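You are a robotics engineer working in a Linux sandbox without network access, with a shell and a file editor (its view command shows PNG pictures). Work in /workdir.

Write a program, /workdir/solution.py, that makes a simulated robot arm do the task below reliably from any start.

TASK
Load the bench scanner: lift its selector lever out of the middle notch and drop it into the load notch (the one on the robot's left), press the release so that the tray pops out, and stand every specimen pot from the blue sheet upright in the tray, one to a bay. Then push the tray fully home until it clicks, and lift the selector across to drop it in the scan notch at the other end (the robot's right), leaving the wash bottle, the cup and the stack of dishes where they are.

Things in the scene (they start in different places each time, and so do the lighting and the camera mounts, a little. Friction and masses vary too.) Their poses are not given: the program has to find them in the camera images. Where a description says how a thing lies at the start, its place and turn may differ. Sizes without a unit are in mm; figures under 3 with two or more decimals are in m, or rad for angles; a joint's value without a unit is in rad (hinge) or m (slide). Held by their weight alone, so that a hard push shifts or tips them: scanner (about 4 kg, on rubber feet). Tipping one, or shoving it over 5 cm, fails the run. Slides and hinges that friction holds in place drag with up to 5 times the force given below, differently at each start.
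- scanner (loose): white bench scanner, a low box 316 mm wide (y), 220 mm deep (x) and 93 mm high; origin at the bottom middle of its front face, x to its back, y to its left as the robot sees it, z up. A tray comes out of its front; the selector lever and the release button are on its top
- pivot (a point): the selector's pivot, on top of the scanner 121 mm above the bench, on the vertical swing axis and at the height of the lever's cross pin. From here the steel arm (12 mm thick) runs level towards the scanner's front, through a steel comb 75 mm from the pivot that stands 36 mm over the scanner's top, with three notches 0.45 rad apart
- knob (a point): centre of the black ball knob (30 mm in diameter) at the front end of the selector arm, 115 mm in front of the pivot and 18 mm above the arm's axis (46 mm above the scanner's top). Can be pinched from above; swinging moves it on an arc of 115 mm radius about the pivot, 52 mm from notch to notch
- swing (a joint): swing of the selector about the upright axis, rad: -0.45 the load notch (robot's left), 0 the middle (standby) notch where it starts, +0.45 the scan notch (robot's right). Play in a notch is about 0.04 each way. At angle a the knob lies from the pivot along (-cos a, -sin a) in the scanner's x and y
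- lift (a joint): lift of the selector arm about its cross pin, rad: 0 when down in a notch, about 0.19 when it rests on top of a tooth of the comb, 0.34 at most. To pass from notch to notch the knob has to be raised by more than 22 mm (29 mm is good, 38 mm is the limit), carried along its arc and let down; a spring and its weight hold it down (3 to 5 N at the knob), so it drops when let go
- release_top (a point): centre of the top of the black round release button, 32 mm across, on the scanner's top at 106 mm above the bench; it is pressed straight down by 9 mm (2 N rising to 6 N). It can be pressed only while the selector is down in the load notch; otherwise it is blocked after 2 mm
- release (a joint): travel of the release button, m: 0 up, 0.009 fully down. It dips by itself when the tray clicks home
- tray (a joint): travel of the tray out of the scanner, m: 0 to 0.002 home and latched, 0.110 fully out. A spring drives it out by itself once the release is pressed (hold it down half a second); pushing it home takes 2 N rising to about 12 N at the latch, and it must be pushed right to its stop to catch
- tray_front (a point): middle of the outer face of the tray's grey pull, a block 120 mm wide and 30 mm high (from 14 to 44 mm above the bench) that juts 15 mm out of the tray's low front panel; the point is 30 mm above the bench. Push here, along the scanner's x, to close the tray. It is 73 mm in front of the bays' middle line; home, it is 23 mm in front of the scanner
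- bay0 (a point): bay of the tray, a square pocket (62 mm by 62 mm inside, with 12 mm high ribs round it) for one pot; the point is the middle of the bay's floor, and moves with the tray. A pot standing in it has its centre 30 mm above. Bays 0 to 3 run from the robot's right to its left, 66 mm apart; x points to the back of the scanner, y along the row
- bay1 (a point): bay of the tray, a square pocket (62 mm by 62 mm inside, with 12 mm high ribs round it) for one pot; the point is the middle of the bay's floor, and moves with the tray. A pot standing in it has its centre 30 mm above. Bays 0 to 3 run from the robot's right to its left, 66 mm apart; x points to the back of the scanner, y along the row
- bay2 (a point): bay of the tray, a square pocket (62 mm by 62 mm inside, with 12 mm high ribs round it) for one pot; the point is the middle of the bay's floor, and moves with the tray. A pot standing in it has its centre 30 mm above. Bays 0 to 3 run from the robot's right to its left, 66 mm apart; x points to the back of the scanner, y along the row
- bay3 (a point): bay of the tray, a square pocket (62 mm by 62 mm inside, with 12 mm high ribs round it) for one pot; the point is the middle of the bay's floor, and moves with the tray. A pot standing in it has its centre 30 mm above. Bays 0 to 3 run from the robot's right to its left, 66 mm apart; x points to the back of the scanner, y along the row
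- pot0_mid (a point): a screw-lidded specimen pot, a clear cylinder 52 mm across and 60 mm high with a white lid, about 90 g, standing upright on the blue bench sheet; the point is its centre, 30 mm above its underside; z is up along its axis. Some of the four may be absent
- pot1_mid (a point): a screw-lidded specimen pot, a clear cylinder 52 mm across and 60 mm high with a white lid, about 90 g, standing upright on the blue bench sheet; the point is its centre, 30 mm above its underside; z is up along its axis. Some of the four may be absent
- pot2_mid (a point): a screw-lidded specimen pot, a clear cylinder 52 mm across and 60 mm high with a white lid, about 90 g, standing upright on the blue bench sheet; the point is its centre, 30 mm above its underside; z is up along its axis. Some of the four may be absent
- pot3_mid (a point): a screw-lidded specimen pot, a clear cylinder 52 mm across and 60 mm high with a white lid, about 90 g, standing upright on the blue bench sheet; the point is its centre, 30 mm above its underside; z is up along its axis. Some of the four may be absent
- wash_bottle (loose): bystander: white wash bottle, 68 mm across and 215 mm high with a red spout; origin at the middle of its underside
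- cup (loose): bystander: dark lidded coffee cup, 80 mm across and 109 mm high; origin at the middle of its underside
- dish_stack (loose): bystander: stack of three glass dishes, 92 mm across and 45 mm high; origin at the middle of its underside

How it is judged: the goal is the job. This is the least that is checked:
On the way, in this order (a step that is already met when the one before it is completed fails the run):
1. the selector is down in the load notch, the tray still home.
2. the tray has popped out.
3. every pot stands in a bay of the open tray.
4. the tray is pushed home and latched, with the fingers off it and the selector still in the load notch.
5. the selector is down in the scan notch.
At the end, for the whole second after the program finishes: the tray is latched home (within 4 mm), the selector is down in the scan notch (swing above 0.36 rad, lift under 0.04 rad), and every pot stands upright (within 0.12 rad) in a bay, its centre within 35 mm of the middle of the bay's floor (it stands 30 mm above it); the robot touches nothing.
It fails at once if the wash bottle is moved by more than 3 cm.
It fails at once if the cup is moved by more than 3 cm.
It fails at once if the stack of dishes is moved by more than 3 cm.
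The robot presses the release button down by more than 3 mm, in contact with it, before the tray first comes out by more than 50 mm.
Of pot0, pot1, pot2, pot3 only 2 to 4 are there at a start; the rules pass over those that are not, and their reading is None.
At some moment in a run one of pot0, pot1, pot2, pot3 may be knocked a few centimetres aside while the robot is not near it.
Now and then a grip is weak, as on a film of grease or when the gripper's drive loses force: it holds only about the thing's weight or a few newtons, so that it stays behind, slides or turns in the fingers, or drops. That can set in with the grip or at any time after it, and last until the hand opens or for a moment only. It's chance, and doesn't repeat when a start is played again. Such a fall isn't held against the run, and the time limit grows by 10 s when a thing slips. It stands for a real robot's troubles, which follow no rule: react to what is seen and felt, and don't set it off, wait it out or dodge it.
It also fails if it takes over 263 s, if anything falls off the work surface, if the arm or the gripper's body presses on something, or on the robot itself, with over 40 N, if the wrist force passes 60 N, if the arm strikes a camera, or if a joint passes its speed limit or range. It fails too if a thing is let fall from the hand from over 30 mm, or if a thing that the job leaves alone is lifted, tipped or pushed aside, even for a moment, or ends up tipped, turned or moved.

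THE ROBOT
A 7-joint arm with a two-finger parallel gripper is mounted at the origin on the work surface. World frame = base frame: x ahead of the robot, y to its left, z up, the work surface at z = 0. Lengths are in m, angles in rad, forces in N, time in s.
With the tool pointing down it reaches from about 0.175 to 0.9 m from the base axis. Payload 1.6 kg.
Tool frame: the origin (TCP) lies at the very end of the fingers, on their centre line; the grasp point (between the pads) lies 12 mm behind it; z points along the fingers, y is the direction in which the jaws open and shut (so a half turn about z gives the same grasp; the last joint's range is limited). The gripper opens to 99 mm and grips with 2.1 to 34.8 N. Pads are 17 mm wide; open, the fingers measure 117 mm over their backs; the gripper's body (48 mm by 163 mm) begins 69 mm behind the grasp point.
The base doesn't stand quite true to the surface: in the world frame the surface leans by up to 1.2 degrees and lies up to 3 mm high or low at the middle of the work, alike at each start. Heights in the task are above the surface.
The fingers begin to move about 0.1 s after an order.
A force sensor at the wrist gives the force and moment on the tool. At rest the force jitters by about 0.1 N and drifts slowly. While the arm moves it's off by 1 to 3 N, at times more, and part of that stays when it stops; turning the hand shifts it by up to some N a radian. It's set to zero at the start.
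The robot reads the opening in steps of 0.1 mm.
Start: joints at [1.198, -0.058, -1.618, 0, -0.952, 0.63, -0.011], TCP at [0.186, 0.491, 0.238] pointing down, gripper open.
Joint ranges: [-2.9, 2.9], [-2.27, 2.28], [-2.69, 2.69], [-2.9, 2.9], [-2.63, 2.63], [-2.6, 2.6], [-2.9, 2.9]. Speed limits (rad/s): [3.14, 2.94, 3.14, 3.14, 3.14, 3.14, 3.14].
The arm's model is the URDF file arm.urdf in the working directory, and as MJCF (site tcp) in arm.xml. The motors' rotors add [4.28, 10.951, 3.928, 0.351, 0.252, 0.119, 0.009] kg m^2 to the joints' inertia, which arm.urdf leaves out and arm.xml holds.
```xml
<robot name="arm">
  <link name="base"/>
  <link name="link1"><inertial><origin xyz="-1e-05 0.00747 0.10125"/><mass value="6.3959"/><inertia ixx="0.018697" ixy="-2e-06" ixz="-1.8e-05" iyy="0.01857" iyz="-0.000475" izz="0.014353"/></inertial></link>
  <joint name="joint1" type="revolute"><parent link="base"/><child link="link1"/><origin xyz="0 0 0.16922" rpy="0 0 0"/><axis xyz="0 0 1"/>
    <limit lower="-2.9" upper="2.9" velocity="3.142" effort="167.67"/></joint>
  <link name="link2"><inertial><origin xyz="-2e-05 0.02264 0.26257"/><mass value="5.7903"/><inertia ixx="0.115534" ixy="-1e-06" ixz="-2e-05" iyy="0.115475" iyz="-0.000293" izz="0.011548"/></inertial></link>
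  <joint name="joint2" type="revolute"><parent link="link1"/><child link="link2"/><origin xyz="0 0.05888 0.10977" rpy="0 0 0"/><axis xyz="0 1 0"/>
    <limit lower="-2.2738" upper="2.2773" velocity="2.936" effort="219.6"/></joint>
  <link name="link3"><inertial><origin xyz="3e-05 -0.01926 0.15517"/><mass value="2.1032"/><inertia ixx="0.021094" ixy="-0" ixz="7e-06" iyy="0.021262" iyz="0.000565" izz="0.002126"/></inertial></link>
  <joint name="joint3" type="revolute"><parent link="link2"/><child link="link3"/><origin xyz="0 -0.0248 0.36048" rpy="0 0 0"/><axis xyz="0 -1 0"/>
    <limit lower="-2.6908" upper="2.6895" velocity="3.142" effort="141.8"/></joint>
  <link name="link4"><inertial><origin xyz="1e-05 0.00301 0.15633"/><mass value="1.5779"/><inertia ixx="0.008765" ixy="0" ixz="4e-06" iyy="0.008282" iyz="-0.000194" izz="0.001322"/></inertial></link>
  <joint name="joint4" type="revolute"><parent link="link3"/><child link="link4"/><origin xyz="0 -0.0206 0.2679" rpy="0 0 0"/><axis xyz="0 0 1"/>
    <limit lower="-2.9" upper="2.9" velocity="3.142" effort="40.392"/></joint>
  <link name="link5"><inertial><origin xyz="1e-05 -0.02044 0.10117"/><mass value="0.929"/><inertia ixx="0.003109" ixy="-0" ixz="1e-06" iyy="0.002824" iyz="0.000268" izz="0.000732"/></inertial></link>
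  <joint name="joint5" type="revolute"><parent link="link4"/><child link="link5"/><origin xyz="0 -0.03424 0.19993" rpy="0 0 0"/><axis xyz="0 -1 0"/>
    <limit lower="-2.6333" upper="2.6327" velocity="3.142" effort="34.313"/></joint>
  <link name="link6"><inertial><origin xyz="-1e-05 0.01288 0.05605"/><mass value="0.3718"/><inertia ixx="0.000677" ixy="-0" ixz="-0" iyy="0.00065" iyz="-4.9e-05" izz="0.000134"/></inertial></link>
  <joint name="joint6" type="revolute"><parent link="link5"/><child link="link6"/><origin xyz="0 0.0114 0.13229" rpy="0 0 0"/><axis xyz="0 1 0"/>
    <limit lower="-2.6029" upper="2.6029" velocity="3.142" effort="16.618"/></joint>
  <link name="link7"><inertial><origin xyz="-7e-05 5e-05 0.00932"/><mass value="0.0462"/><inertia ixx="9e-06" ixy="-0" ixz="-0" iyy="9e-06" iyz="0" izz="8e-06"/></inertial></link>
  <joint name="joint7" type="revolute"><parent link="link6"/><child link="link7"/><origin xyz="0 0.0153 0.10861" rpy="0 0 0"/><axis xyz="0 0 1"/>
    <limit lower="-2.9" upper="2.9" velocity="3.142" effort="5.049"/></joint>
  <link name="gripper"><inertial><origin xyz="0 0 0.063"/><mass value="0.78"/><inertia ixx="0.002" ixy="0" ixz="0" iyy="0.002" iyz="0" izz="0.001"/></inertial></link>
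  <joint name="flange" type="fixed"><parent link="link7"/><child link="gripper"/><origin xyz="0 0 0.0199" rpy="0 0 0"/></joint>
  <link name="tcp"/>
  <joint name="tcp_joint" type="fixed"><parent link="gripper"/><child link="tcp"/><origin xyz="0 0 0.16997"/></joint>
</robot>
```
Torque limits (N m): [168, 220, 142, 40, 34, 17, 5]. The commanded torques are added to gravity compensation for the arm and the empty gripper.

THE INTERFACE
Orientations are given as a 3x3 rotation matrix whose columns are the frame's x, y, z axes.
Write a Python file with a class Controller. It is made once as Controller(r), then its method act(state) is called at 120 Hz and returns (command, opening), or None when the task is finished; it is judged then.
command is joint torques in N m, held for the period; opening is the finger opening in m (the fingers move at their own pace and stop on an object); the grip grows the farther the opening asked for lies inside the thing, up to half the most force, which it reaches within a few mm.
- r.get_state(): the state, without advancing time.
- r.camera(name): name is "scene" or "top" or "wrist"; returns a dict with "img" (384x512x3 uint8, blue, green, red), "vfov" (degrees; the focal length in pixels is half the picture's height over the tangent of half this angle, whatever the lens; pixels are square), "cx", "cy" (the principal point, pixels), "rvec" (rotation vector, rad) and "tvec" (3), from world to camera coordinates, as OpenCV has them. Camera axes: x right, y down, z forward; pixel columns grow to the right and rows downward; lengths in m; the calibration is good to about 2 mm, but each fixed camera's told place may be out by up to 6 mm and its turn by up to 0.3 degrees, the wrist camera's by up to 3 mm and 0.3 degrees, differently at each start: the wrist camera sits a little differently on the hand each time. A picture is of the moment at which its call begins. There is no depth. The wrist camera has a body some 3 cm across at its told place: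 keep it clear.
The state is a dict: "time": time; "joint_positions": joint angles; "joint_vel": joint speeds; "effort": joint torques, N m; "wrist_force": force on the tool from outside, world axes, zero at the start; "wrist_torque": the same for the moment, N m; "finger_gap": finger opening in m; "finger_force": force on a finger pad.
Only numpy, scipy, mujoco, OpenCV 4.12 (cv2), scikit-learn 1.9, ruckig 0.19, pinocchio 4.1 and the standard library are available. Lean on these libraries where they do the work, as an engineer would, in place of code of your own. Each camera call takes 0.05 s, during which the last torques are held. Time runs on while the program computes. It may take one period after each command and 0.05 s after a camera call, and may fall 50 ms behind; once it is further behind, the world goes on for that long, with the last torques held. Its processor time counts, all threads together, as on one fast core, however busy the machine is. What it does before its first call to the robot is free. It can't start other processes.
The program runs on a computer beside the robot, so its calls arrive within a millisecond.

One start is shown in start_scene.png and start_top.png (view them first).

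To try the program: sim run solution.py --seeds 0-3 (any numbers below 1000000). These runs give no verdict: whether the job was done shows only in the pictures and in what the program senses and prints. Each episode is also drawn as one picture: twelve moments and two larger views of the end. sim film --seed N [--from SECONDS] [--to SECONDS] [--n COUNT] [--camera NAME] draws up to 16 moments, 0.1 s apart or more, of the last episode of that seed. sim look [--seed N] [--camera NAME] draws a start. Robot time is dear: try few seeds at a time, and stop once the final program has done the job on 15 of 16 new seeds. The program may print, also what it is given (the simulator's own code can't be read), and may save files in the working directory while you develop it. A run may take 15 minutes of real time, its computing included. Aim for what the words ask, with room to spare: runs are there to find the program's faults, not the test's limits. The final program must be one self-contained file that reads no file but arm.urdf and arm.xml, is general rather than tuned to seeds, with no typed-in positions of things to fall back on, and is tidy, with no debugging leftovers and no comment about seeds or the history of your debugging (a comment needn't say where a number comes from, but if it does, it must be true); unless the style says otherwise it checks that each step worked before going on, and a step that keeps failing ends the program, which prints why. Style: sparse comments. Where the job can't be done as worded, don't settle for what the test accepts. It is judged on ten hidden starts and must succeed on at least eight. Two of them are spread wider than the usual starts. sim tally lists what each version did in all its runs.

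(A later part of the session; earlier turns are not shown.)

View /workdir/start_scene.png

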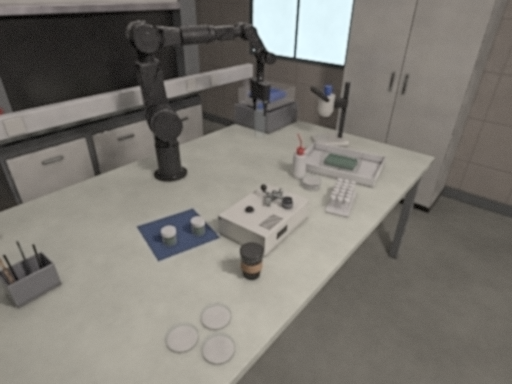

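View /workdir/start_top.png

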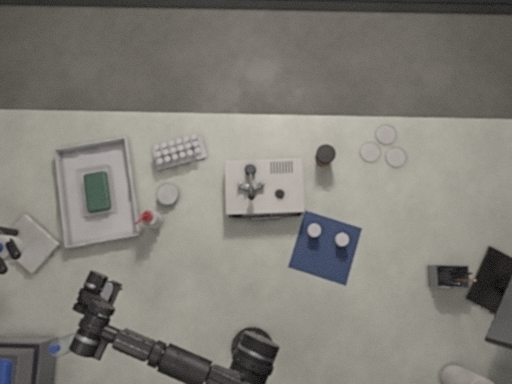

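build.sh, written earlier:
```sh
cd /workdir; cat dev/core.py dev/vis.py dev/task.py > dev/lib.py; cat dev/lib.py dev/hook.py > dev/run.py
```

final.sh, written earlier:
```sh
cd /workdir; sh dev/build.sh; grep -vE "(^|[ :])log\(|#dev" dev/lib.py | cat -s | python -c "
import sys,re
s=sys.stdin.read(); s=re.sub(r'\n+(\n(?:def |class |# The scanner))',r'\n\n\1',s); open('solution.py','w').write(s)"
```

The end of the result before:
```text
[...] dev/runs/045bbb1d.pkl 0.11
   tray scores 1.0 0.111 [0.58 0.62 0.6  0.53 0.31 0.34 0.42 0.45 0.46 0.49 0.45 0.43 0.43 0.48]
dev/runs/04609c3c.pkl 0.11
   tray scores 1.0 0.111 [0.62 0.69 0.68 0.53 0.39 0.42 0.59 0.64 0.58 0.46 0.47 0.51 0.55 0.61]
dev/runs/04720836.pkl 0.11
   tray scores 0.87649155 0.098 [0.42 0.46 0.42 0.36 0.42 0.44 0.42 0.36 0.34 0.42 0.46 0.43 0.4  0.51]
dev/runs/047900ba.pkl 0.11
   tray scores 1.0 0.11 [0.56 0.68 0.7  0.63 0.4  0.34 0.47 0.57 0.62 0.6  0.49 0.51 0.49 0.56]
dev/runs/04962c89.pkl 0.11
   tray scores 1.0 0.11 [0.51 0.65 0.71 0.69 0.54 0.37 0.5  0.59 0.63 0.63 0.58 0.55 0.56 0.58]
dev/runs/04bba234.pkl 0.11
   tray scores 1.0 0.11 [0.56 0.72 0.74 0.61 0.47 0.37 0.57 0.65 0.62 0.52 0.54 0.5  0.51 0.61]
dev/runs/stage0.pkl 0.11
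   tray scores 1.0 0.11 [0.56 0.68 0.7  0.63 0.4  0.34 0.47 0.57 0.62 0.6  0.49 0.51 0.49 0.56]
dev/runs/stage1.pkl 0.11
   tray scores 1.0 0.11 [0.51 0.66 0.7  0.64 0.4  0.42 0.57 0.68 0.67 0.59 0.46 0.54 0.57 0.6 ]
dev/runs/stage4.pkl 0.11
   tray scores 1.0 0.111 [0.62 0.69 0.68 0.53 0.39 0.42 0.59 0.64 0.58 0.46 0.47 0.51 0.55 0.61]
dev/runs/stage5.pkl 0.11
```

```bash
cd /workdir; md5sum solution.py; sim run solution.py --seeds 300-307
```

```text
306c4922fd4e0176f67ec13711aade3a  solution.py
seed 300: ran (110.42 s)
  peaks (forces smoothed over 0.04 s; joint_speed as a share of its limit): {'wrist_N': 15.79, 'joint_speed': 0.59}
  printed:
    Stopped at 109 s: the selector's knob is not in sight.
seed 301: ran (81.21 s)
  peaks (forces smoothed over 0.04 s; joint_speed as a share of its limit): {'wrist_N': 22.14, 'joint_speed': 0.58}
  printed:
    Stopped at 80 s: the selector's knob is not in sight.
seed 302: ran (132.51 s)
  peaks (forces smoothed over 0.04 s; joint_speed as a share of its limit): {'wrist_N': 20.73, 'joint_speed': 0.58}
  printed:
    Done at 131 s: 4 pots loaded, tray latched, selector in the scan notch.
seed 303: stopped at 78.21 s: the force at the wrist passed 60 N (78.21 s)
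  peaks (forces smoothed over 0.04 s; joint_speed as a share of its limit): {'wrist_N': 60.61, 'joint_speed': 0.58}
seed 304: ran (87.76 s)
  peaks (forces smoothed over 0.04 s; joint_speed as a share of its limit): {'wrist_N': 22.33, 'joint_speed': 0.58}
  printed:
    Done at 86 s: 2 pots loaded, tray latched, selector in the scan notch.
seed 305: ran (108.12 s)
  peaks (forces smoothed over 0.04 s; joint_speed as a share of its limit): {'wrist_N': 21.88, 'joint_speed': 0.58}
  printed:
    Done at 107 s: 3 pots loaded, tray latched, selector in the scan notch.
seed 306: ran (103.83 s)
  peaks (forces smoothed over 0.04 s; joint_speed as a share of its limit): {'wrist_N': 20.02, 'joint_speed': 0.6}
  printed:
    Done at 103 s: 3 pots loaded, tray latched, selector in the scan notch.
seed 307: ran (140.24 s)
  peaks (forces smoothed over 0.04 s; joint_speed as a share of its limit): {'wrist_N': 47.3, 'joint_speed': 0.63}
  printed:
    A pot slipped in the fingers.
    Done at 139 s: 4 pots loaded, tray latched, selector in the scan notch.
seed 300 drawn, picture: /workdir/pics/film_35_300.png
seed 301 drawn, picture: /workdir/pics/film_35_301.png
seed 302 drawn, picture: /workdir/pics/film_35_302.png
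seed 303 drawn, picture: /workdir/pics/film_35_303.png
seed 304 drawn, picture: /workdir/pics/film_35_304.png
seed 305 drawn, picture: /workdir/pics/film_35_305.png
seed 306 drawn, picture: /workdir/pics/film_35_306.png
seed 307 drawn, picture: /workdir/pics/film_35_307.png
8 run
```

View /workdir/pics/film_35_300.png

View /workdir/pics/film_35_301.png

View /workdir/pics/film_35_303.png

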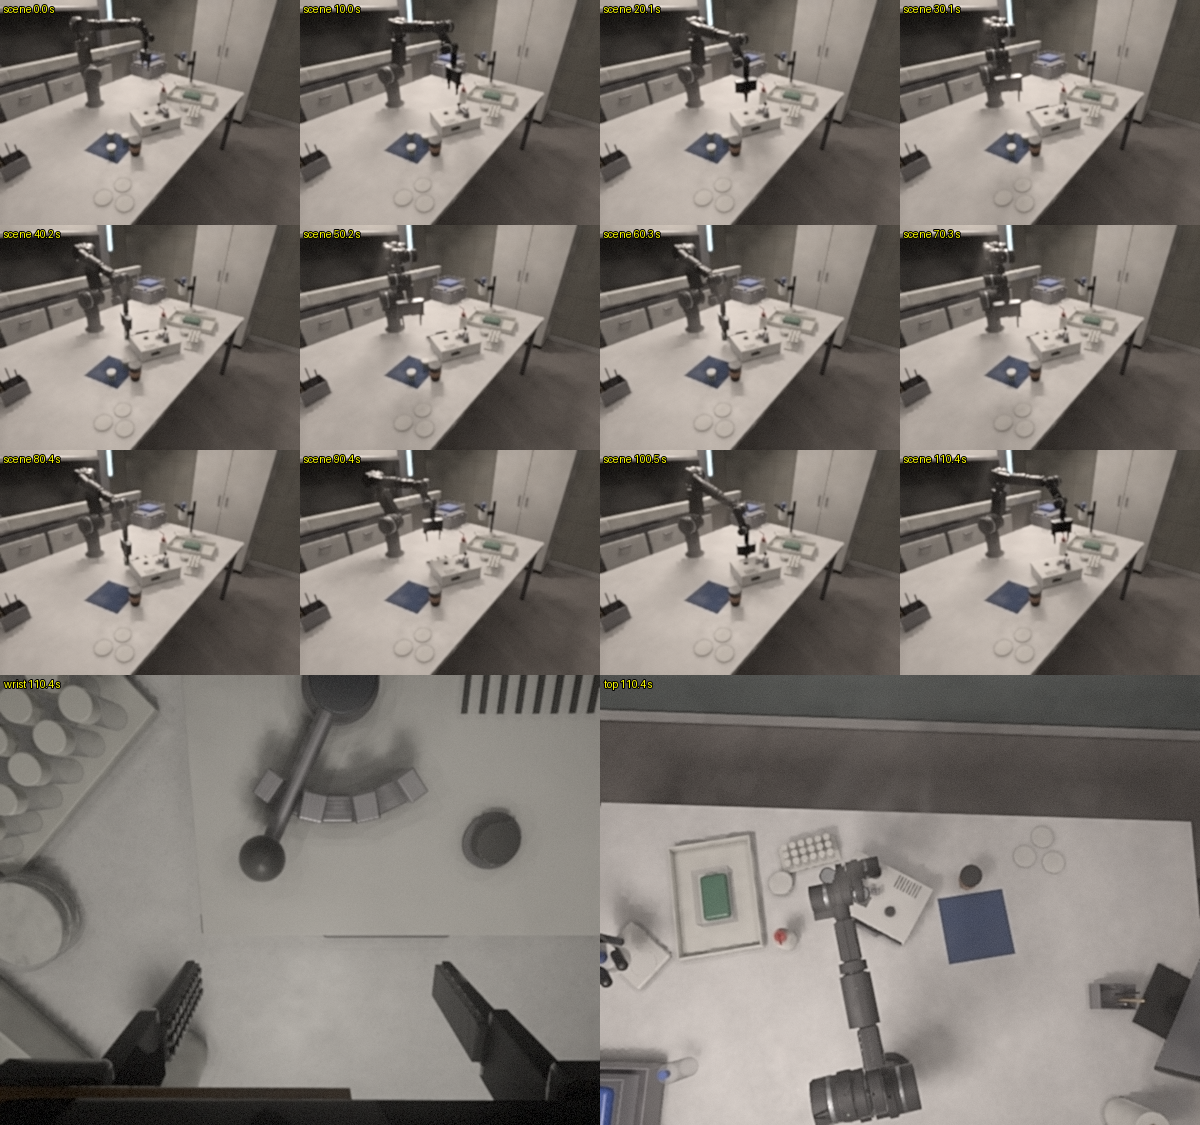

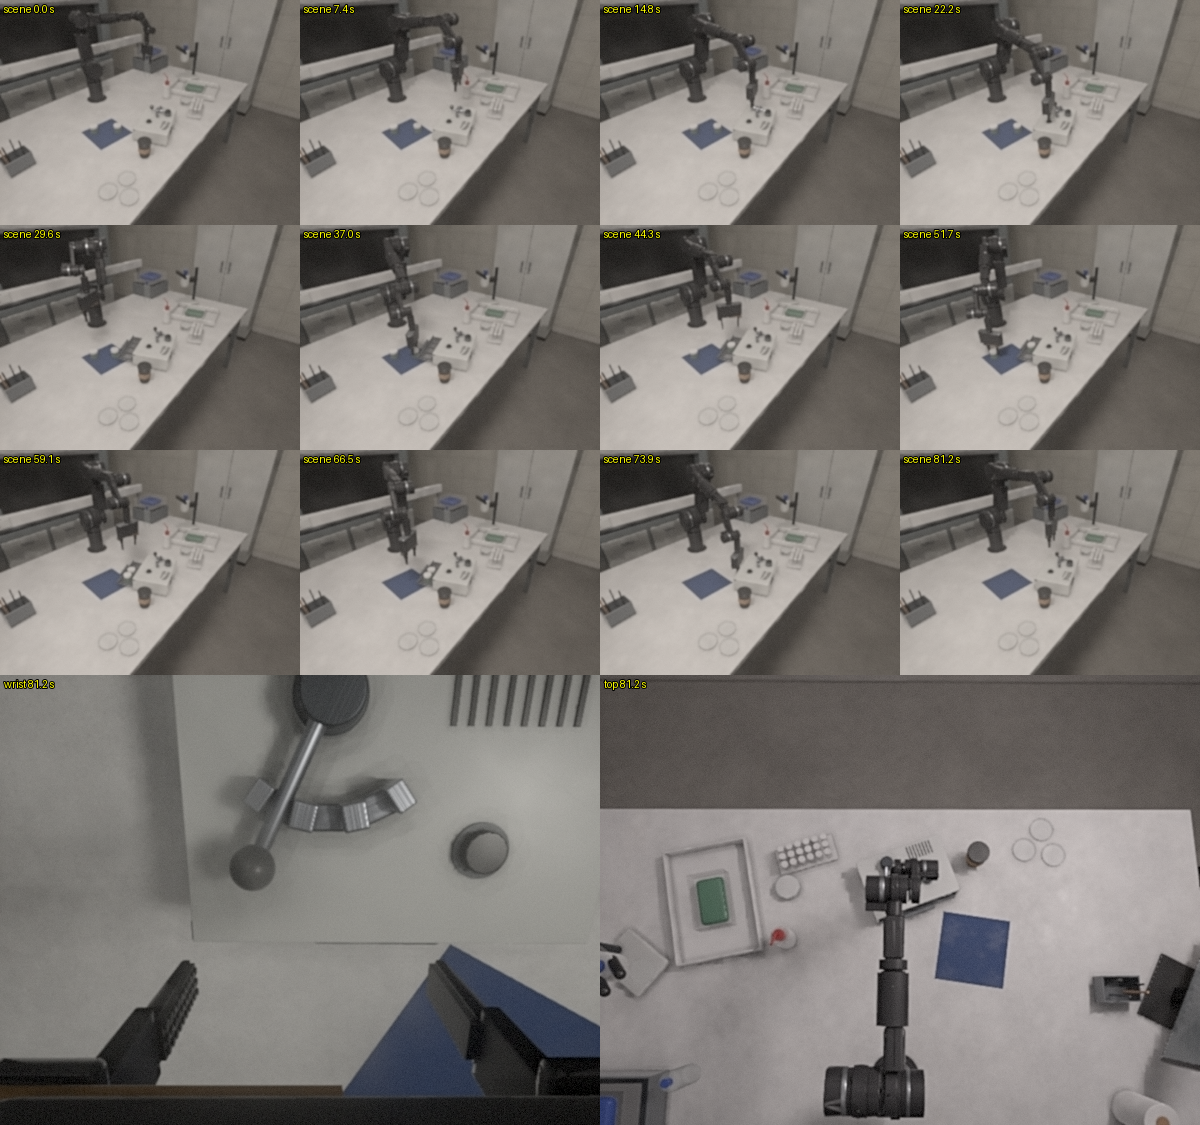

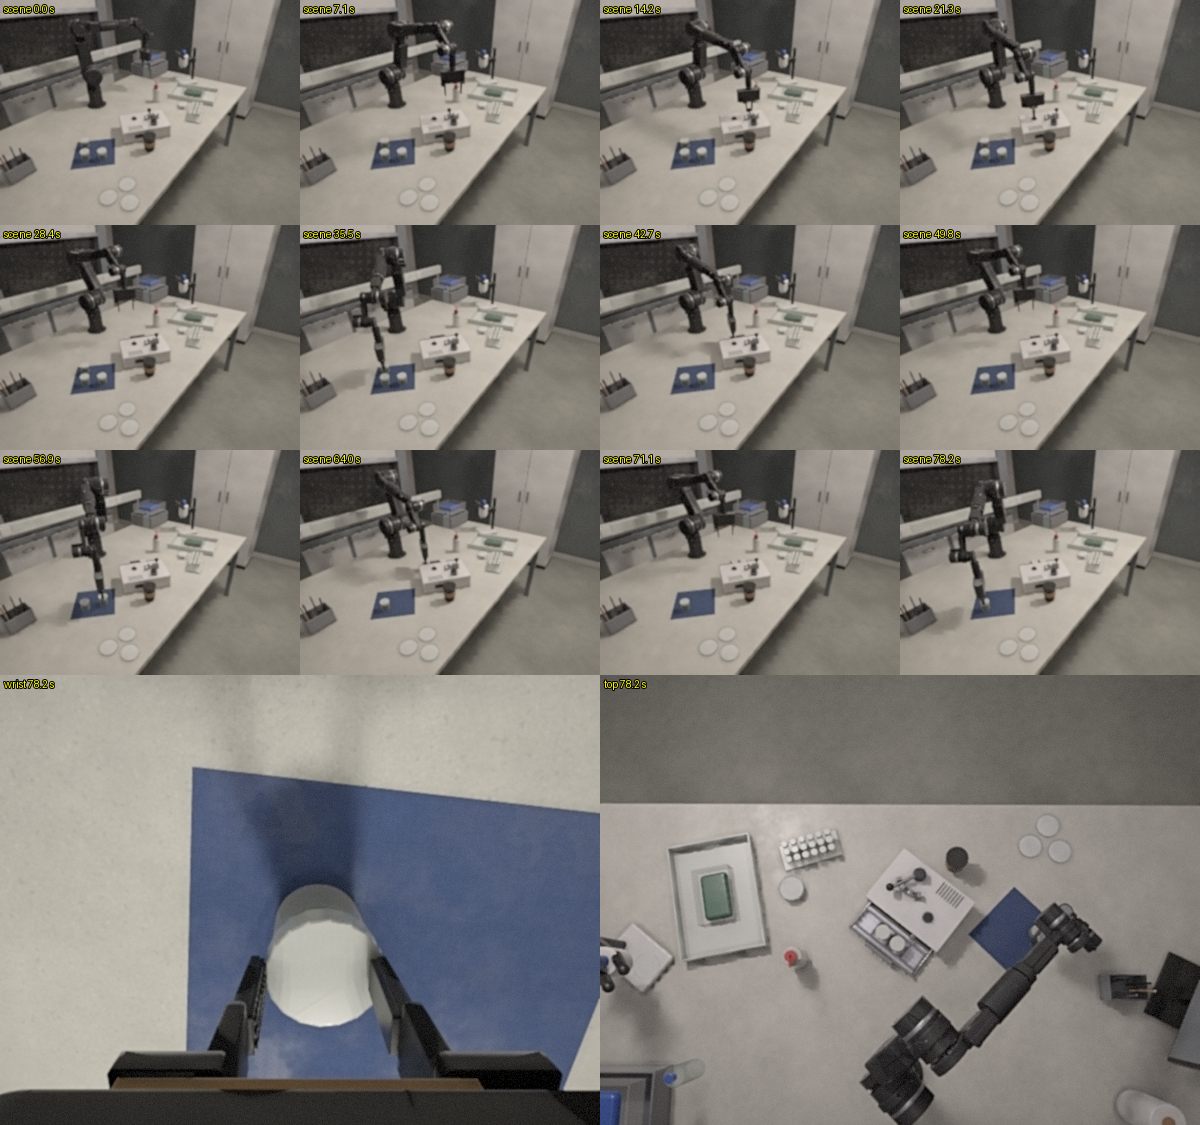

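```bash
cd /workdir && cat dev/core.py dev/task.py
```

```bash
cd /workdir && cat dev/vis.py; cat dev/hook.py dev/build.sh dev/final.sh dev/h.py dev/t6.py dev/show.py
```

```bash
cd /workdir && cat dev/pots.py; sim tally | tail -30
```

```text
"""Loads the bench scanner: selector to load, release the tray, pots into bays, tray home, selector to scan.

Motions and long computations are generators that yield once per control period, so the arm is always servoed.
"""
import cv2
import mujoco
import numpy as np
from scipy.spatial.transform import Rotation

DT = 1 / 120
OPEN, TIP_HALF_WIDTH = 0.099, 0.007
UP = np.array([0, 0, 1.0])
OPPONENT = np.array([[0.2, 0.5, 0.3], [0, -1, 1], [0.7, -0.35, -0.35]], np.float32).T  # BGR to grey and two hues


class Failure(Exception):
    pass


def hand_rotation(yaw, tilt):
    """At yaw 0 the jaws open along world y and the camera is on the +x side; tilt swings the hand to that side."""
    return Rotation.from_euler("ZY", [yaw, np.pi + tilt]).as_matrix()


class Arm:
    """Tracks a hand pose (x, y, z, yaw, tilt) with computed torques."""

    BANDWIDTH = np.array([25, 25, 25, 28, 28, 30, 40.0])
    FRICTION = np.array([1.5, 1.3, 1.0, 0.25, 0.27, 0.16, 0.045])
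    VISCOUS = np.array([1.0, 0.7, 0.8, 0.1, 0.1, 0.06, 0.1])

    def __init__(self, state):
        self.model = mujoco.MjModel.from_xml_path("arm.xml")
        self.data = mujoco.MjData(self.model)
        self.q = np.array(state["joint_positions"], float)
        self.qd, self.qdd, self.integral = np.zeros((3, 7))
        self.opening = OPEN
        self.force, self.drift = np.zeros((2, 3))
        self.sense(state)
        p, R, _ = self.fk(self.q)
        self.pose = np.r_[p, np.arctan2(-R[1, 0], -R[0, 0]), 0]

    def sense(self, state):
        self.state = state
        self.time = state["time"]
        self.gap = state["finger_gap"]
        self.force += 0.35 * (np.array(state["wrist_force"]) - self.force)
        self.drift += 0.015 * (self.force - self.drift)
        self.jolt = np.linalg.norm(self.force - self.drift)

    def fk(self, q):
        self.data.qpos[:] = q
        mujoco.mj_kinematics(self.model, self.data)
        mujoco.mj_comPos(self.model, self.data)
        J = np.zeros((6, 7))
        mujoco.mj_jacSite(self.model, self.data, J[:3], J[3:], 0)
        return self.data.site_xpos[0].copy(), self.data.site_xmat[0].reshape(3, 3).copy(), J

    def ik(self, pose, q, steps=2):
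        """The spare freedom shares the wrist's bend between joints 5 and 6, so as to spare the elbow near and far."""
        goal = hand_rotation(pose[3], pose[4])
        stretch = np.linalg.norm(pose[:3] - 0.3 * goal[:, 2] - [0, 0, 0.279])
        bend = -0.32 + 60 * max(0, stretch - 0.75) ** 2 - 50 * max(0, 0.36 - stretch) ** 2
        q = q.copy()
        for _ in range(steps):
            p, R, J = self.fk(q)
            error = np.r_[pose[:3] - p, cv2.Rodrigues(goal @ R.T)[0].ravel(), bend - q[4] - q[5]]
            J = np.vstack([J, [0, 0, 0, 0, 1, 1, 0]])
            q += np.clip(np.linalg.solve(J.T @ J + 1e-6 * np.eye(7), J.T @ error), -0.3, 0.3)
        return q

    def torque(self):
        q, qd = np.array(self.state["joint_positions"]), np.array(self.state["joint_vel"])
        self.data.qpos[:], self.data.qvel[:] = q, self.qd
        mujoco.mj_forward(self.model, self.data)
        moving = self.data.qfrc_bias.copy()
        self.data.qvel[:] = 0
        mujoco.mj_forward(self.model, self.data)
        error = self.q - q
        self.integral = np.clip(self.integral + 4 * DT * error, -0.006, 0.006)
        w = self.BANDWIDTH
        tau = np.zeros(7)
        mujoco.mj_mulM(self.model, self.data, tau, self.qdd + w * w * (error + self.integral) + 1.6 * w * (self.qd - qd))
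        return tau + moving - self.data.qfrc_bias + self.FRICTION * np.tanh(self.qd / 0.01) + self.VISCOUS * self.qd

    def wait(self, seconds):
        self.qd[:] = self.qdd[:] = 0
        end = self.time + seconds
        while self.time < end:
            yield

    def follow(self, path, seconds, stop=None, steady=False):
        """Run path(s) from s = 0 to 1. Returns True if stop() cut it short."""
        def pose_at(t):
            u = min(max(t / seconds, 0), 1)
            return path(u if steady else u ** 3 * (10 - 15 * u + 6 * u * u))

        start = self.time
        while (t := self.time - start) < seconds:
            if stop and stop():
                self.qd[:] = self.qdd[:] = 0
                return True
            self.pose = pose_at(t)
            self.q = self.ik(self.pose, self.q, 3)
            before, after = (self.ik(pose_at(t + d), self.q) for d in (-DT, DT))
            self.qd = (after - before) / (2 * DT)
            self.qdd = np.zeros(7) if steady else (after - 2 * self.q + before) / DT ** 2
            yield
        self.pose = path(1)
        self.q = self.ik(self.pose, self.q)
        self.qd[:] = self.qdd[:] = 0
        return False

    def move(self, p, yaw=None, tilt=None, speed=0.25, stop=None, steady=False):
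        start = self.pose.copy()
        step = np.r_[p, start[3] if yaw is None else yaw, start[4] if tilt is None else tilt] - start
        length, turn = np.linalg.norm(step[:3]), max(abs(step[3]), 2 * abs(step[4]))
        seconds = length / speed if steady else max(length / speed, 2 * length ** 0.5, turn / 0.9, turn ** 0.5, 0.1)
        return (yield from self.follow(lambda s: start + s * step, seconds, stop, steady))

    def to_height(self, z, **options):
        return (yield from self.move([*self.pose[:2], z], **options))

    def feels(self, limit, direction=None):
        """A stop condition: the force has changed by more than limit since now."""
        rest = self.force.copy()
        if direction is None:
            return lambda: np.linalg.norm(self.force - rest) > limit
        return lambda: (self.force - rest) @ direction > limit

    def grip(self, opening):
        self.opening = opening
        yield from self.wait(0.25)
        for _ in range(15):
            before = self.gap
            yield from self.wait(0.1)
            if abs(self.gap - before) < 0.0003:
                break

def find_sheet(view):
    """The blue sheet's outline on the bench."""
    step, corner = 0.004, np.array([0.1, -0.9, 0])
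    plan = view.plan(Frame(np.zeros(3), np.eye(3)), corner, [0.9, 1.8], step, view.colour)
    blueness = (plan[..., 0] - plan[..., 2]) / (plan[..., 0] + plan[..., 2] + 40)
    blueness -= np.median(blueness)
    blue = blueness > max(0.03, 0.4 * cv2.blur(blueness, (25, 25)).max())
    contours = cv2.findContours(blue.astype(np.uint8), cv2.RETR_EXTERNAL, cv2.CHAIN_APPROX_SIMPLE)[0]
    if not contours:
        raise Failure("the blue sheet is not in sight")
    box = cv2.boxPoints(cv2.minAreaRect(max(contours, key=cv2.contourArea)))
    return corner + np.c_[box * step, np.zeros(4)]


def distance_to(box, points):
    """Distance from points to a box (x0, x1, y0, y1, rounding, top); a disc is a box of no size with rounding."""
    x0, x1, y0, y1, rounding, _ = box
    x, y = points[..., 0], points[..., 1]
    return np.hypot(x - x.clip(x0, x1), y - y.clip(y0, y1)) - rounding


def disc(place, radius, top):
    return place[0], place[0], place[1], place[1], radius, top


def without(pots, pot):
    return [other for other in pots if other is not pot]


def jaw_axis(yaw):
    return np.stack([-np.sin(yaw), np.cos(yaw)], axis=-1)


def plan_carry(scanner, start, goal, yaws, boxes):
    """The low and short way for a held pot: (a corner, by which the hand has turned; the height of the pot's base)."""
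    grid = np.mgrid[-0.24:0.001:0.02, -0.34:0.101:0.02, 0:1].reshape(3, -1).T
    grid = grid[np.linalg.norm(scanner.world(grid), axis=1) > 0.3, :2]
    corners = np.vstack([grid, (start + goal) / 2])[:, None]
    s = np.linspace(0, 1, 25)[:, None]
    path = np.concatenate([start + s * (corners - start), corners + s * (goal - corners)], axis=1)
    jaws = 0.031 * jaw_axis(np.r_[np.linspace(*yaws, 25), np.full(25, yaws[1])])
    margin = np.minimum(0.007, 0.4 * np.linalg.norm(path - start, axis=-1) - 0.003)
    height = np.zeros(len(corners))
    for box in boxes:
        pot = (distance_to(box, path) < POT_RADIUS + margin).any(1)
        fingers = (np.minimum(distance_to(box, path + jaws), distance_to(box, path - jaws)) < 0.010 + margin).any(1)
        height = np.maximum(height, np.maximum(pot * box[5], fingers * (box[5] - GRASP)))
        yield
    best = np.argmin(np.linalg.norm(np.diff(path, axis=1), axis=-1).sum(1) + 10 * height)
    return corners[best, 0], height[best] + 0.013


class Controller:
    def __init__(self, r):
        cv2.setNumThreads(1)
        self.robot = r
        self.arm = Arm(r.get_state())
        self.mount = np.zeros(6)
        self.travel = 0
        self.last_site = []
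        self.steps = self.job()

    def act(self, state):
        self.arm.sense(state)
        try:
            next(self.steps)
        except StopIteration:
            return None
        except Failure as reason:
            print(f"Stopped at {self.arm.time:.0f} s: {reason}.")
            return None
        return self.arm.torque(), self.arm.opening

    def job(self):
        yield from self.survey()
        yield from self.select(LOAD, "load")
        yield from self.release_tray()
        yield from self.load_pots()
        yield from self.close_tray()
        yield from self.select(SCAN, "scan")
        print(f"Done at {self.arm.time:.0f} s: {self.count} pots loaded, tray latched, selector in the scan notch.")

    # Places and yaws below are in the scanner's frame, whose z = 0 is the bench.

    @property
    def tip(self):
        return self.scanner.local(self.arm.pose[:3])

    def go(self, place, yaw=None, **options):
        yaw = None if yaw is None else self.scanner.yaw + yaw
        return (yield from self.arm.move(self.scanner.world(place), yaw, **options))

    def to_height(self, z, **options):
        return (yield from self.go([*self.tip[:2], z], **options))

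    def fly(self, place, yaw):
        """Go there by way of a height that clears everything between."""
        way = np.linspace(self.tip, place, 30)
        clear = 0.185 if distance_to(SCANNER_BOX, way).min() < 0.03 else 0.125
        if self.tip[2] < clear - 0.005:
            yield from self.to_height(clear)
        yield from self.go([*place[:2], max(place[2], clear)], yaw)
        if place[2] < clear:
            yield from self.go(place, stop=self.arm.feels(9))

    def picture(self, camera="wrist"):
        yield from self.arm.wait(0.15)
        view = View(self.robot.camera(camera), self.mount if camera == "wrist" else None)
        yield
        return view

    def look(self, place, yaw, height, back=0.045):
        """A wrist picture of the place, with the fingertips that far back from it and at that height."""
        yield from self.fly([place[0] - back * np.cos(yaw), place[1] - back * np.sin(yaw), height], yaw)
        return (yield from self.picture())

    def survey(self):
        arm = self.arm
        top = yield from self.picture("top")
        score, self.scanner = yield from search_scanner(top, [0.5, 0, 0], 0.45, np.arange(-1.2, 1.21, 0.06), 0.005)
        if score < 0.4:
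            raise Failure("the scanner is not in sight")
        yield from arm.to_height(0.33)
        views = [(yield from self.look([0.12, 0, 0], 0, 0.29, 0.03))]
        _, self.scanner = yield from search_scanner(views[0], self.scanner.origin, 0.04,
                                                    self.scanner.yaw + np.arange(-0.12, 0.121, 0.02), 0.002)
        for x, y, yaw in ((0.10, 0.01, 1.3), (0.09, 0.08, 0), (0.09, -0.09, 0), (0.10, -0.02, -1.5)):
            views.append((yield from self.look([x, y, 0], yaw, 0.27, 0)))
        self.scanner, self.mount, share = yield from fit_scanner(views, self.scanner, calibrate=True)
        log('scanner', score, share, self.scanner.origin, self.scanner.yaw, self.scanner.R[:, 2], self.mount)
        if share < 0.4:
            raise Failure("the scanner's outline does not match the wrist pictures")

        sheet = self.scanner.local(find_sheet(top))
        self.sheet, self.sheet_border = sheet.mean(0), sheet[:, :2].astype(np.float32)
        yield
        lids = find_lids(top, self.scanner, self.sheet, 0.25, POT_HEIGHT, 0.003, 0.7)
        self.count = sum(map(self.on_sheet, lids))
        yield
        discs = find_discs(top, self.scanner, self.sheet, 0.45, CUP_HEIGHT, CUP_RADIUS, 0.004, 0.6)
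        self.cups = [disc(place, CUP_RADIUS + 0.006, CUP_HEIGHT) for place, colour in discs
                     if colour.max() < 0.8 * np.percentile(top.grey, 75)
                     and all(np.linalg.norm((place - lid)[:2]) > CUP_RADIUS for lid in lids)][:1]
        log('pots', self.count, self.sheet, len(lids), 'cups', self.cups)

    def on_sheet(self, place):
        return cv2.pointPolygonTest(self.sheet_border, tuple(place[:2]), True) > -0.02

    def read_lever(self):
        self.arm.opening = OPEN
        for place in ([0.12, 0.03, 0], [0.10, 0.07, 0]):
            view = yield from self.look(place, 0, 0.23)
            frame, _, share = yield from fit_scanner([view], self.scanner, calibrate=False)
            log('refit', share, self.scanner.local(frame.origin), frame.yaw - self.scanner.yaw)
            if share > 0.5 and np.linalg.norm(frame.origin - self.scanner.origin) > 0.001:
                self.scanner = frame
            lever = yield from find_lever(view, self.scanner)
            log('lever', lever)
            if lever is not None:
                swing, lift = lever
                seated = abs(NOTCHES - swing).min() < 0.06 and lift < 0.09
                return swing, 0 if seated else np.clip(lift, 0.09, 0.2)
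        raise Failure("the selector's knob is not in sight")

    def select(self, notch, name):
        for attempt in range(5):
            swing, lift = yield from self.read_lever()
            if abs(swing - notch) < 0.06 and lift == 0:
                return
            if attempt < 4:
                yield from self.shift_lever(swing, lift, notch)
        raise Failure(f"the selector would not go into the {name} notch")

    def shift_lever(self, swing, lift, notch):
        arm = self.arm

        def pinch(swing, lift):
            return knob_at(swing, lift) - [0, 0, 0.011]

        def arc(start, end, seconds, stop):
            def path(s):
                swing, lift = np.add(start, s * np.subtract(end, start))
                return np.r_[self.scanner.world(pinch(swing, lift)), self.scanner.yaw + swing, 0]
            return (yield from arm.follow(path, seconds, stop))

        arm.opening = 0.06
        yield from self.go(pinch(swing, lift) + [0, 0, 0.04], swing)
        if not (yield from self.go(pinch(swing, lift), stop=arm.feels(8))):
            yield from arm.grip(0.018)
            gap, strained = arm.gap, arm.feels(16)
            log('pinch', gap, arm.state['finger_force'])

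            def lost():
                return arm.gap < max(gap - 0.002, 0.024) or strained()

            failed = ((yield from arc((swing, lift), (swing, RAISED), 0.8, lost))
                      or (yield from arc((swing, RAISED), (notch, RAISED), 0.7 + 1.3 * abs(notch - swing), lost)))
< truncated lines 337-390 >
...:
        t = self.travel
        boxes = [SCANNER_BOX, (-t, *TRAY_BOX[1:]), (-t - 0.008, -t, *TRAY_BOX[2:5], PANEL_TOP),
                 (PULL_FACE - t, -t, -0.06, 0.06, 0, PULL_TOP), *self.cups]
        return boxes + [self.pot_box(pot) for pot in pots]

    def free_bays(self, pots):
        return [i for i in range(len(BAYS))
                if all(distance_to(self.pot_box(pot), self.bay(i)) > POT_RADIUS + 0.002 for pot in pots)]

    def outward(self, place):
        """The yaw that points from the robot's base to the place."""
        x, y, _ = self.scanner.world(place).T
        return np.arctan2(y, x) - self.scanner.yaw

    def census(self, thorough):
        """Find every pot: look over the tray, then the sheet, then round about, until none is missing."""
        x, y = self.sheet[:2]
        tours = ([(-0.05, 0.06), (-0.09, -0.07), *self.last_site,
                  (x - 0.05, y + 0.05), (x + 0.01, y - 0.03), (x + 0.07, y + 0.02)],
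                 [(x + 0.12, y - 0.08), (x - 0.02, y - 0.16), (x - 0.13, y - 0.08), (x - 0.15, y + 0.06),
                  (-0.22, -0.12), (-0.27, -0.02), (-0.18, 0.08)])
        self.arm.opening = OPEN
        views, pots, read = [], [], 0
        for tour in tours:
            for place in tour:
                if not 0.28 < np.linalg.norm(self.scanner.world([*place, 0])) < 0.85:
                    continue
                views.append((yield from self.look(place, 0, 0.26)))
                while len(views) > 1 and read < len(views):
                    pots += yield from find_standing(views[read], views, self.scanner, pots)
                    read += 1
                if len(pots) >= self.count and not thorough:
                    return pots
            if len(pots) < self.count:
                pots += yield from find_fallen(views, self.scanner, pots, self.count - len(pots))
            if len(pots) >= self.count:
                break
        return pots

    def inspect(self, pot):
        """The pot's pose from two close pictures, or None if it is not there."""
        x, y, _ = self.scanner.local(pot.origin)
        y = min(y, 0.02)
        views = []
        for place in ((x + 0.03, y + 0.05), (x - 0.04, y - 0.04)):
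            views.append((yield from self.look(place, 0, 0.19)))
        fits = []
        for tip in ([0, 0], [0.22, 0], [-0.22, 0], [0, 0.22], [0, -0.22]):
            guess = nudged(pot, np.r_[0, 0, 0, tip])
            fits.append((yield from fit_pot(views, guess, [0.004] * 3 + [0.15] * 2, [5, 4, 3, 2])))
        if max(share for _, share in fits) < 0.5:
            contents = pot.world(UP * (CONTENTS[1] + CONTENTS[2]) / 2)
            fits.append((yield from fit_fallen(views, contents, (0.6, 1.1, 1.57))))
        pot, share = max(fits, key=lambda fit: fit[1] + 0.03 * self.is_seated(fit[0]))
        log('inspect', self.scanner.local(pot.origin), pot.R[:, 2] @ self.scanner.R, share, self.is_seated(pot), [(round(f[1], 2), round(self.lean(f[0]), 2)) for f in fits])
        return pot if share > 0.27 else None

    def load_pots(self):
        misses = 0
        for turn in range(self.count + 8):
            pots = yield from self.census(thorough=turn == 0)
            standing = [pot for pot in pots if self.is_standing(pot)]
            if turn == 0:
                self.count = max(self.count, sum(self.on_sheet(self.scanner.local(pot.origin)) for pot in standing))
                if not 1 <= self.count <= len(BAYS):
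                    raise Failure(f"{self.count} pots are seen on the sheet")
            log('census', len(pots), len(standing))
            suspects = sorted((pot for pot in pots if pot not in standing), key=self.is_seated)
            can_load = standing and self.free_bays(pots)
            if can_load:
                suspects = [pot for pot in suspects
                            if not self.is_seated(pot) and distance_to(TRAY_BOX, self.scanner.local(pot.origin)) < 0.01]
            seated = 0
            for pot in suspects:
                close = yield from self.inspect(pot)
                if close and not self.is_seated(close):
                    print("A pot is leaning or has fallen; standing it up.")
                    yield from self.recover(close, without(pots, pot))
                    break
                seated += close is not None
            else:
                if can_load:
                    pot = min(standing, key=lambda pot: np.linalg.norm(self.scanner.local(pot.origin) - self.bay(0)))
                    yield from self.load_pot(pot, without(pots, pot))
                elif seated >= self.count and not standing:
                    return
                elif (misses := misses + 1) == 2:
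                    raise Failure(f"only {seated} of {self.count} pots are in bays and no other can be picked up")
        raise Failure("the pots would not all go into bays")

    def grasp_yaw(self, centre, boxes):
        """The turn of the hand that leaves most room round the fingers and the hand's body."""
        yaws = ROW_YAW + np.arange(-1.5, 2.0, 0.1)
        yaws = yaws[abs(self.outward(centre) - yaws) < 2.6]
        tips = centre[2] - POT_HEIGHT / 2 + GRASP
        room = np.full(len(yaws), 0.015)
        for box in boxes:
            for offsets, radius, low in (([-0.041, 0.041], 0.01, tips), (np.linspace(-0.07, 0.07, 9), 0.028, tips + 0.075)):
                if box[5] > low - 0.006:
                    points = centre[:2] + np.reshape(offsets, (-1, 1, 1)) * jaw_axis(yaws)
                    room = np.minimum(room, distance_to(box, points).min(0) - radius)
        return yaws[np.argmax(room - 0.002 * abs(yaws - ROW_YAW))]

    def empty_handed(self):
        return self.arm.gap < 2 * POT_RADIUS - 0.005

    def load_pot(self, pot, others):
        arm, boxes = self.arm, self.obstacles(others)
        centre = np.r_[self.scanner.local(pot.origin)[:2], POT_HEIGHT / 2]
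        yaw = self.grasp_yaw(centre, boxes)
        arm.opening = 0.076
        yield from self.fly(centre + 0.06 * UP, yaw)
        view = yield from self.picture()
        pot = Frame(self.scanner.world(centre), self.scanner.R)
        pot, share = yield from fit_pot([view], pot, [0.003, 0.003, 0.0002, 0.002, 0.002], [7, 4, 3, 2])
        log('near', self.scanner.local(pot.origin), self.scanner.local(pot.origin) - centre, share)
        if share < 0.28:
            print("A pot is not where it was; looking again.")
            return
        start = self.scanner.local(pot.origin)[:2]
        yield from self.go([*start, POT_HEIGHT + 0.01])
        if (yield from self.go([*start, GRASP], speed=0.04, stop=arm.feels(6))):
            print("The fingers met something beside a pot; looking again.")
            return
        yield from arm.grip(0.04)
        log('grip', arm.gap, arm.state['finger_force'])
        gauge = SlideGauge((yield from self.picture()), pot)

        free = self.free_bays(others)
        goal = self.bay(max([i for i in free if i < self.count], default=free[0]))
        corner, height = yield from plan_carry(self.scanner, start, goal[:2], (yaw, ROW_YAW), boxes)
        log('plan', yaw, corner, height, gauge.zero)
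        for place, turn in ((start, yaw), (corner, ROW_YAW), (goal[:2], ROW_YAW)):
            if not (yield from self.carry([*place, height + GRASP], turn, gauge)):
                print("A pot slipped in the fingers.")
                if self.empty_handed():
                    return
                goal = self.nearest_rest(boxes, free)
                log('rest', self.tip, goal)
                yield from self.go([*goal[:2], self.tip[2]], speed=0.025, stop=arm.feels(7))
                break
        yield from self.set_down(goal[2], gauge)

    def carry(self, place, yaw, gauge):
        """Move the held pot, watching it. Returns False if it slipped or caught on something."""
        arm, due = self.arm, 0

        def slid():
            nonlocal due
            if arm.time < due:
                return False
            due = arm.time + 0.22
            return gauge.read(View(self.robot.camera("wrist"), self.mount)) > SLIDE_LIMIT

        def lost():
            return self.empty_handed() or arm.jolt > 7

        for _ in range(4):
            stopped = yield from self.go(place, yaw, speed=0.08, stop=lambda: lost() or slid())
            log('carry', stopped, arm.gap, arm.state['finger_force'])
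            if not stopped:
                return True
            if lost() or gauge.read((yield from self.picture())) > SLIDE_LIMIT:
                break
        return False

    def nearest_rest(self, boxes, free):
        """The closest place where a held pot can stand: a free bay, or clear bench."""
        here = self.tip * [1, 1, 0]
        grid = here + np.mgrid[-0.15:0.151:0.005, -0.15:0.151:0.005, 0:1].reshape(3, -1).T
        clear = np.all([distance_to(box, grid) > POT_RADIUS + 0.004 for box in boxes], axis=0)
        places = np.vstack([grid[clear], *map(self.bay, free)])
        return places[np.argmin(np.linalg.norm((places - here)[:, :2], axis=1) - places[:, 2])]

    def set_down(self, floor, gauge):
        """Lower the pot until it is felt to stand; if it lands on a rib instead, try a little to each side."""
        arm, middle = self.arm, self.tip[:2]
        for step in ([0, 0.003], [0, -0.003], [0.003, 0], [-0.003, 0], None):
            touched = arm.feels(3, UP)
            yield from self.to_height(floor + GRASP - 0.006, speed=0.02, steady=True, stop=touched)
            early = self.tip[2] - floor - GRASP
            log('down', early)
            if step is None or early < 0.008 or early - gauge.read((yield from self.picture())) < 0.007:
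                break
            yield from self.go(self.tip + 0.004 * UP)
            yield from self.go([*(middle + step), self.tip[2]])
        yield from arm.grip(0.068)

    def clear_site(self, boxes):
        """A place on or near the sheet with room for a pot and for a hand lying almost flat beside it."""
        places = self.sheet * [1, 1, 0] + np.mgrid[-0.24:0.121:0.02, -0.18:0.181:0.02, 0:1].reshape(3, -1).T
        places = places[abs(np.linalg.norm(self.scanner.world(places), axis=1) - 0.54) < 0.16]
        yaws = self.outward(places) + SLANT
        hand = places[:, :2] - np.linspace(0.08, 0.36, 8)[:, None, None] * np.c_[np.cos(yaws), np.sin(yaws)]
        room = np.min([np.minimum(distance_to(box, places) - 0.06, distance_to(box, hand).min(0) - 0.09)
                       for box in boxes], axis=0)
        log('room', room.max())
        return places[np.argmax(20 * room.clip(max=0.015) - np.linalg.norm(places - self.sheet, axis=1))]

    def tilted_grasp(self, pot, others):
        """How to take a pot in any pose: (fingertips, direction back along the hand, yaw, tilt, the pot's lean)."""
        centre, axis = self.scanner.local(pot.origin), pot.R[:, 2] @ self.scanner.R
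        if self.lean(pot) < 0.6:
            yaw = self.grasp_yaw(centre, self.obstacles(others))
            lean = np.arctan2(axis[0] * np.cos(yaw) + axis[1] * np.sin(yaw), axis[2])
        else:
            turn = np.arctan2(axis[1], axis[0]) - self.outward(centre)
            yaw = self.outward(centre) + np.clip((turn + np.pi) % (2 * np.pi) - np.pi, -2.7, 2.7)
            lean = self.lean(pot)
        tilt = np.clip(lean, -0.25, 0.25)
        back = -hand_rotation(yaw, tilt)[:, 2]
        return centre + (0.003 + 0.012 * np.cos(lean - tilt)) * axis - 0.011 * back, back, yaw, tilt, lean

    def recover(self, pot, others):
        """Stand a leaning or lying pot on the bench, having first moved any pot that is in the fingers' way."""
        tips, back, yaw, _, _ = self.tilted_grasp(pot, others)
        fingers = np.array([(tips + up * back)[:2] + side * jaw_axis(yaw) for up in (0, 0.03) for side in (-0.04, 0.04)])
        for other in others:
            if self.lean(other) < 0.6 and distance_to(self.pot_box(other), fingers).min() < 0.007:
                others = without(others, other)
                others.append((yield from self.stand_up(other, others + [pot])))
        yield from self.stand_up(pot, others)

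    def stand_up(self, pot, others):
        """Take the pot, turn it upright about the jaws' axis and stand it on the bench. Returns its intended frame."""
        arm = self.arm
        tips, back, yaw, tilt, lean = self.tilted_grasp(pot, others)
        site = self.clear_site(self.obstacles(others))
        self.last_site = [site[:2]]
        arm.opening = 0.074
        yield from self.fly(tips + 0.11 * back, yaw)
        yield from self.go(tips + 0.05 * back, tilt=tilt)
        yield from self.go(tips, speed=0.04, stop=arm.feels(7))
        yield from arm.grip(0.04)
        log('taken', self.tip - tips, arm.gap, yaw, lean)
        yield from self.to_height(0.15, speed=0.08)
        if not self.empty_handed():
            yield from self.go([*site[:2], 0.15], self.outward(site) + SLANT, speed=0.12)
            yield from self.to_height(0.09, tilt=max(tilt - lean, -STEEPEST_TILT))
            yield from self.to_height(0.06, stop=arm.feels(7, UP))
            yield from arm.wait(0.2)
            yield from self.to_height(0.022, speed=0.02, steady=True, stop=arm.feels(3, UP))
            log('stood', site, self.tip, arm.gap)
            yield from arm.grip(0.08)
            yield from self.to_height(0.15)
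        yield from self.to_height(0.19, tilt=0)
        return Frame(self.scanner.world(site + UP * POT_HEIGHT / 2), self.scanner.R)

    def close_tray(self):
        arm, inward = self.arm, self.scanner.R[:, 0]
        home, level = PULL_FACE - TIP_HALF_WIDTH, 0.022
        for force in (18, 22, 26):
            yield from self.fly([home - FULL_TRAVEL - 0.014, 0, 0.125], 0)
            yield from arm.grip(0)
            yield from self.to_height(level, speed=0.08, stop=arm.feels(8))
            yield from arm.wait(0.1)
            pushed, resisted = arm.feels(force, -inward), arm.feels(3.5, -inward)
            rest = arm.force.copy()  #dev
            if not (yield from self.go([home - 0.008, 0, level], speed=0.04, stop=pushed)):
                yield from self.go([home + 0.022, 0, level], speed=0.012, steady=True, stop=pushed)
            yield from arm.wait(0.3)
            log('pushed', self.tip, (arm.force - rest) @ self.scanner.R)
            yield from self.go([min(self.tip[0], home) - 0.015, 0, level], speed=0.03)
            yield from arm.wait(0.3)
            log('back', self.tip, arm.force - rest)
            latched = self.tip[0] > home - 0.02 and not resisted()
            if not latched:
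                yield from self.go([home - FULL_TRAVEL - 0.014, 0, level], speed=0.04)
            yield from self.to_height(0.185)
            travel = yield from self.read_tray()
            if latched and travel == 0:
                return
            print("The tray did not latch.")
            if travel < 0.097:
                yield from self.release_tray()
            yield from self.load_pots()
        raise Failure("the tray would not latch")
```

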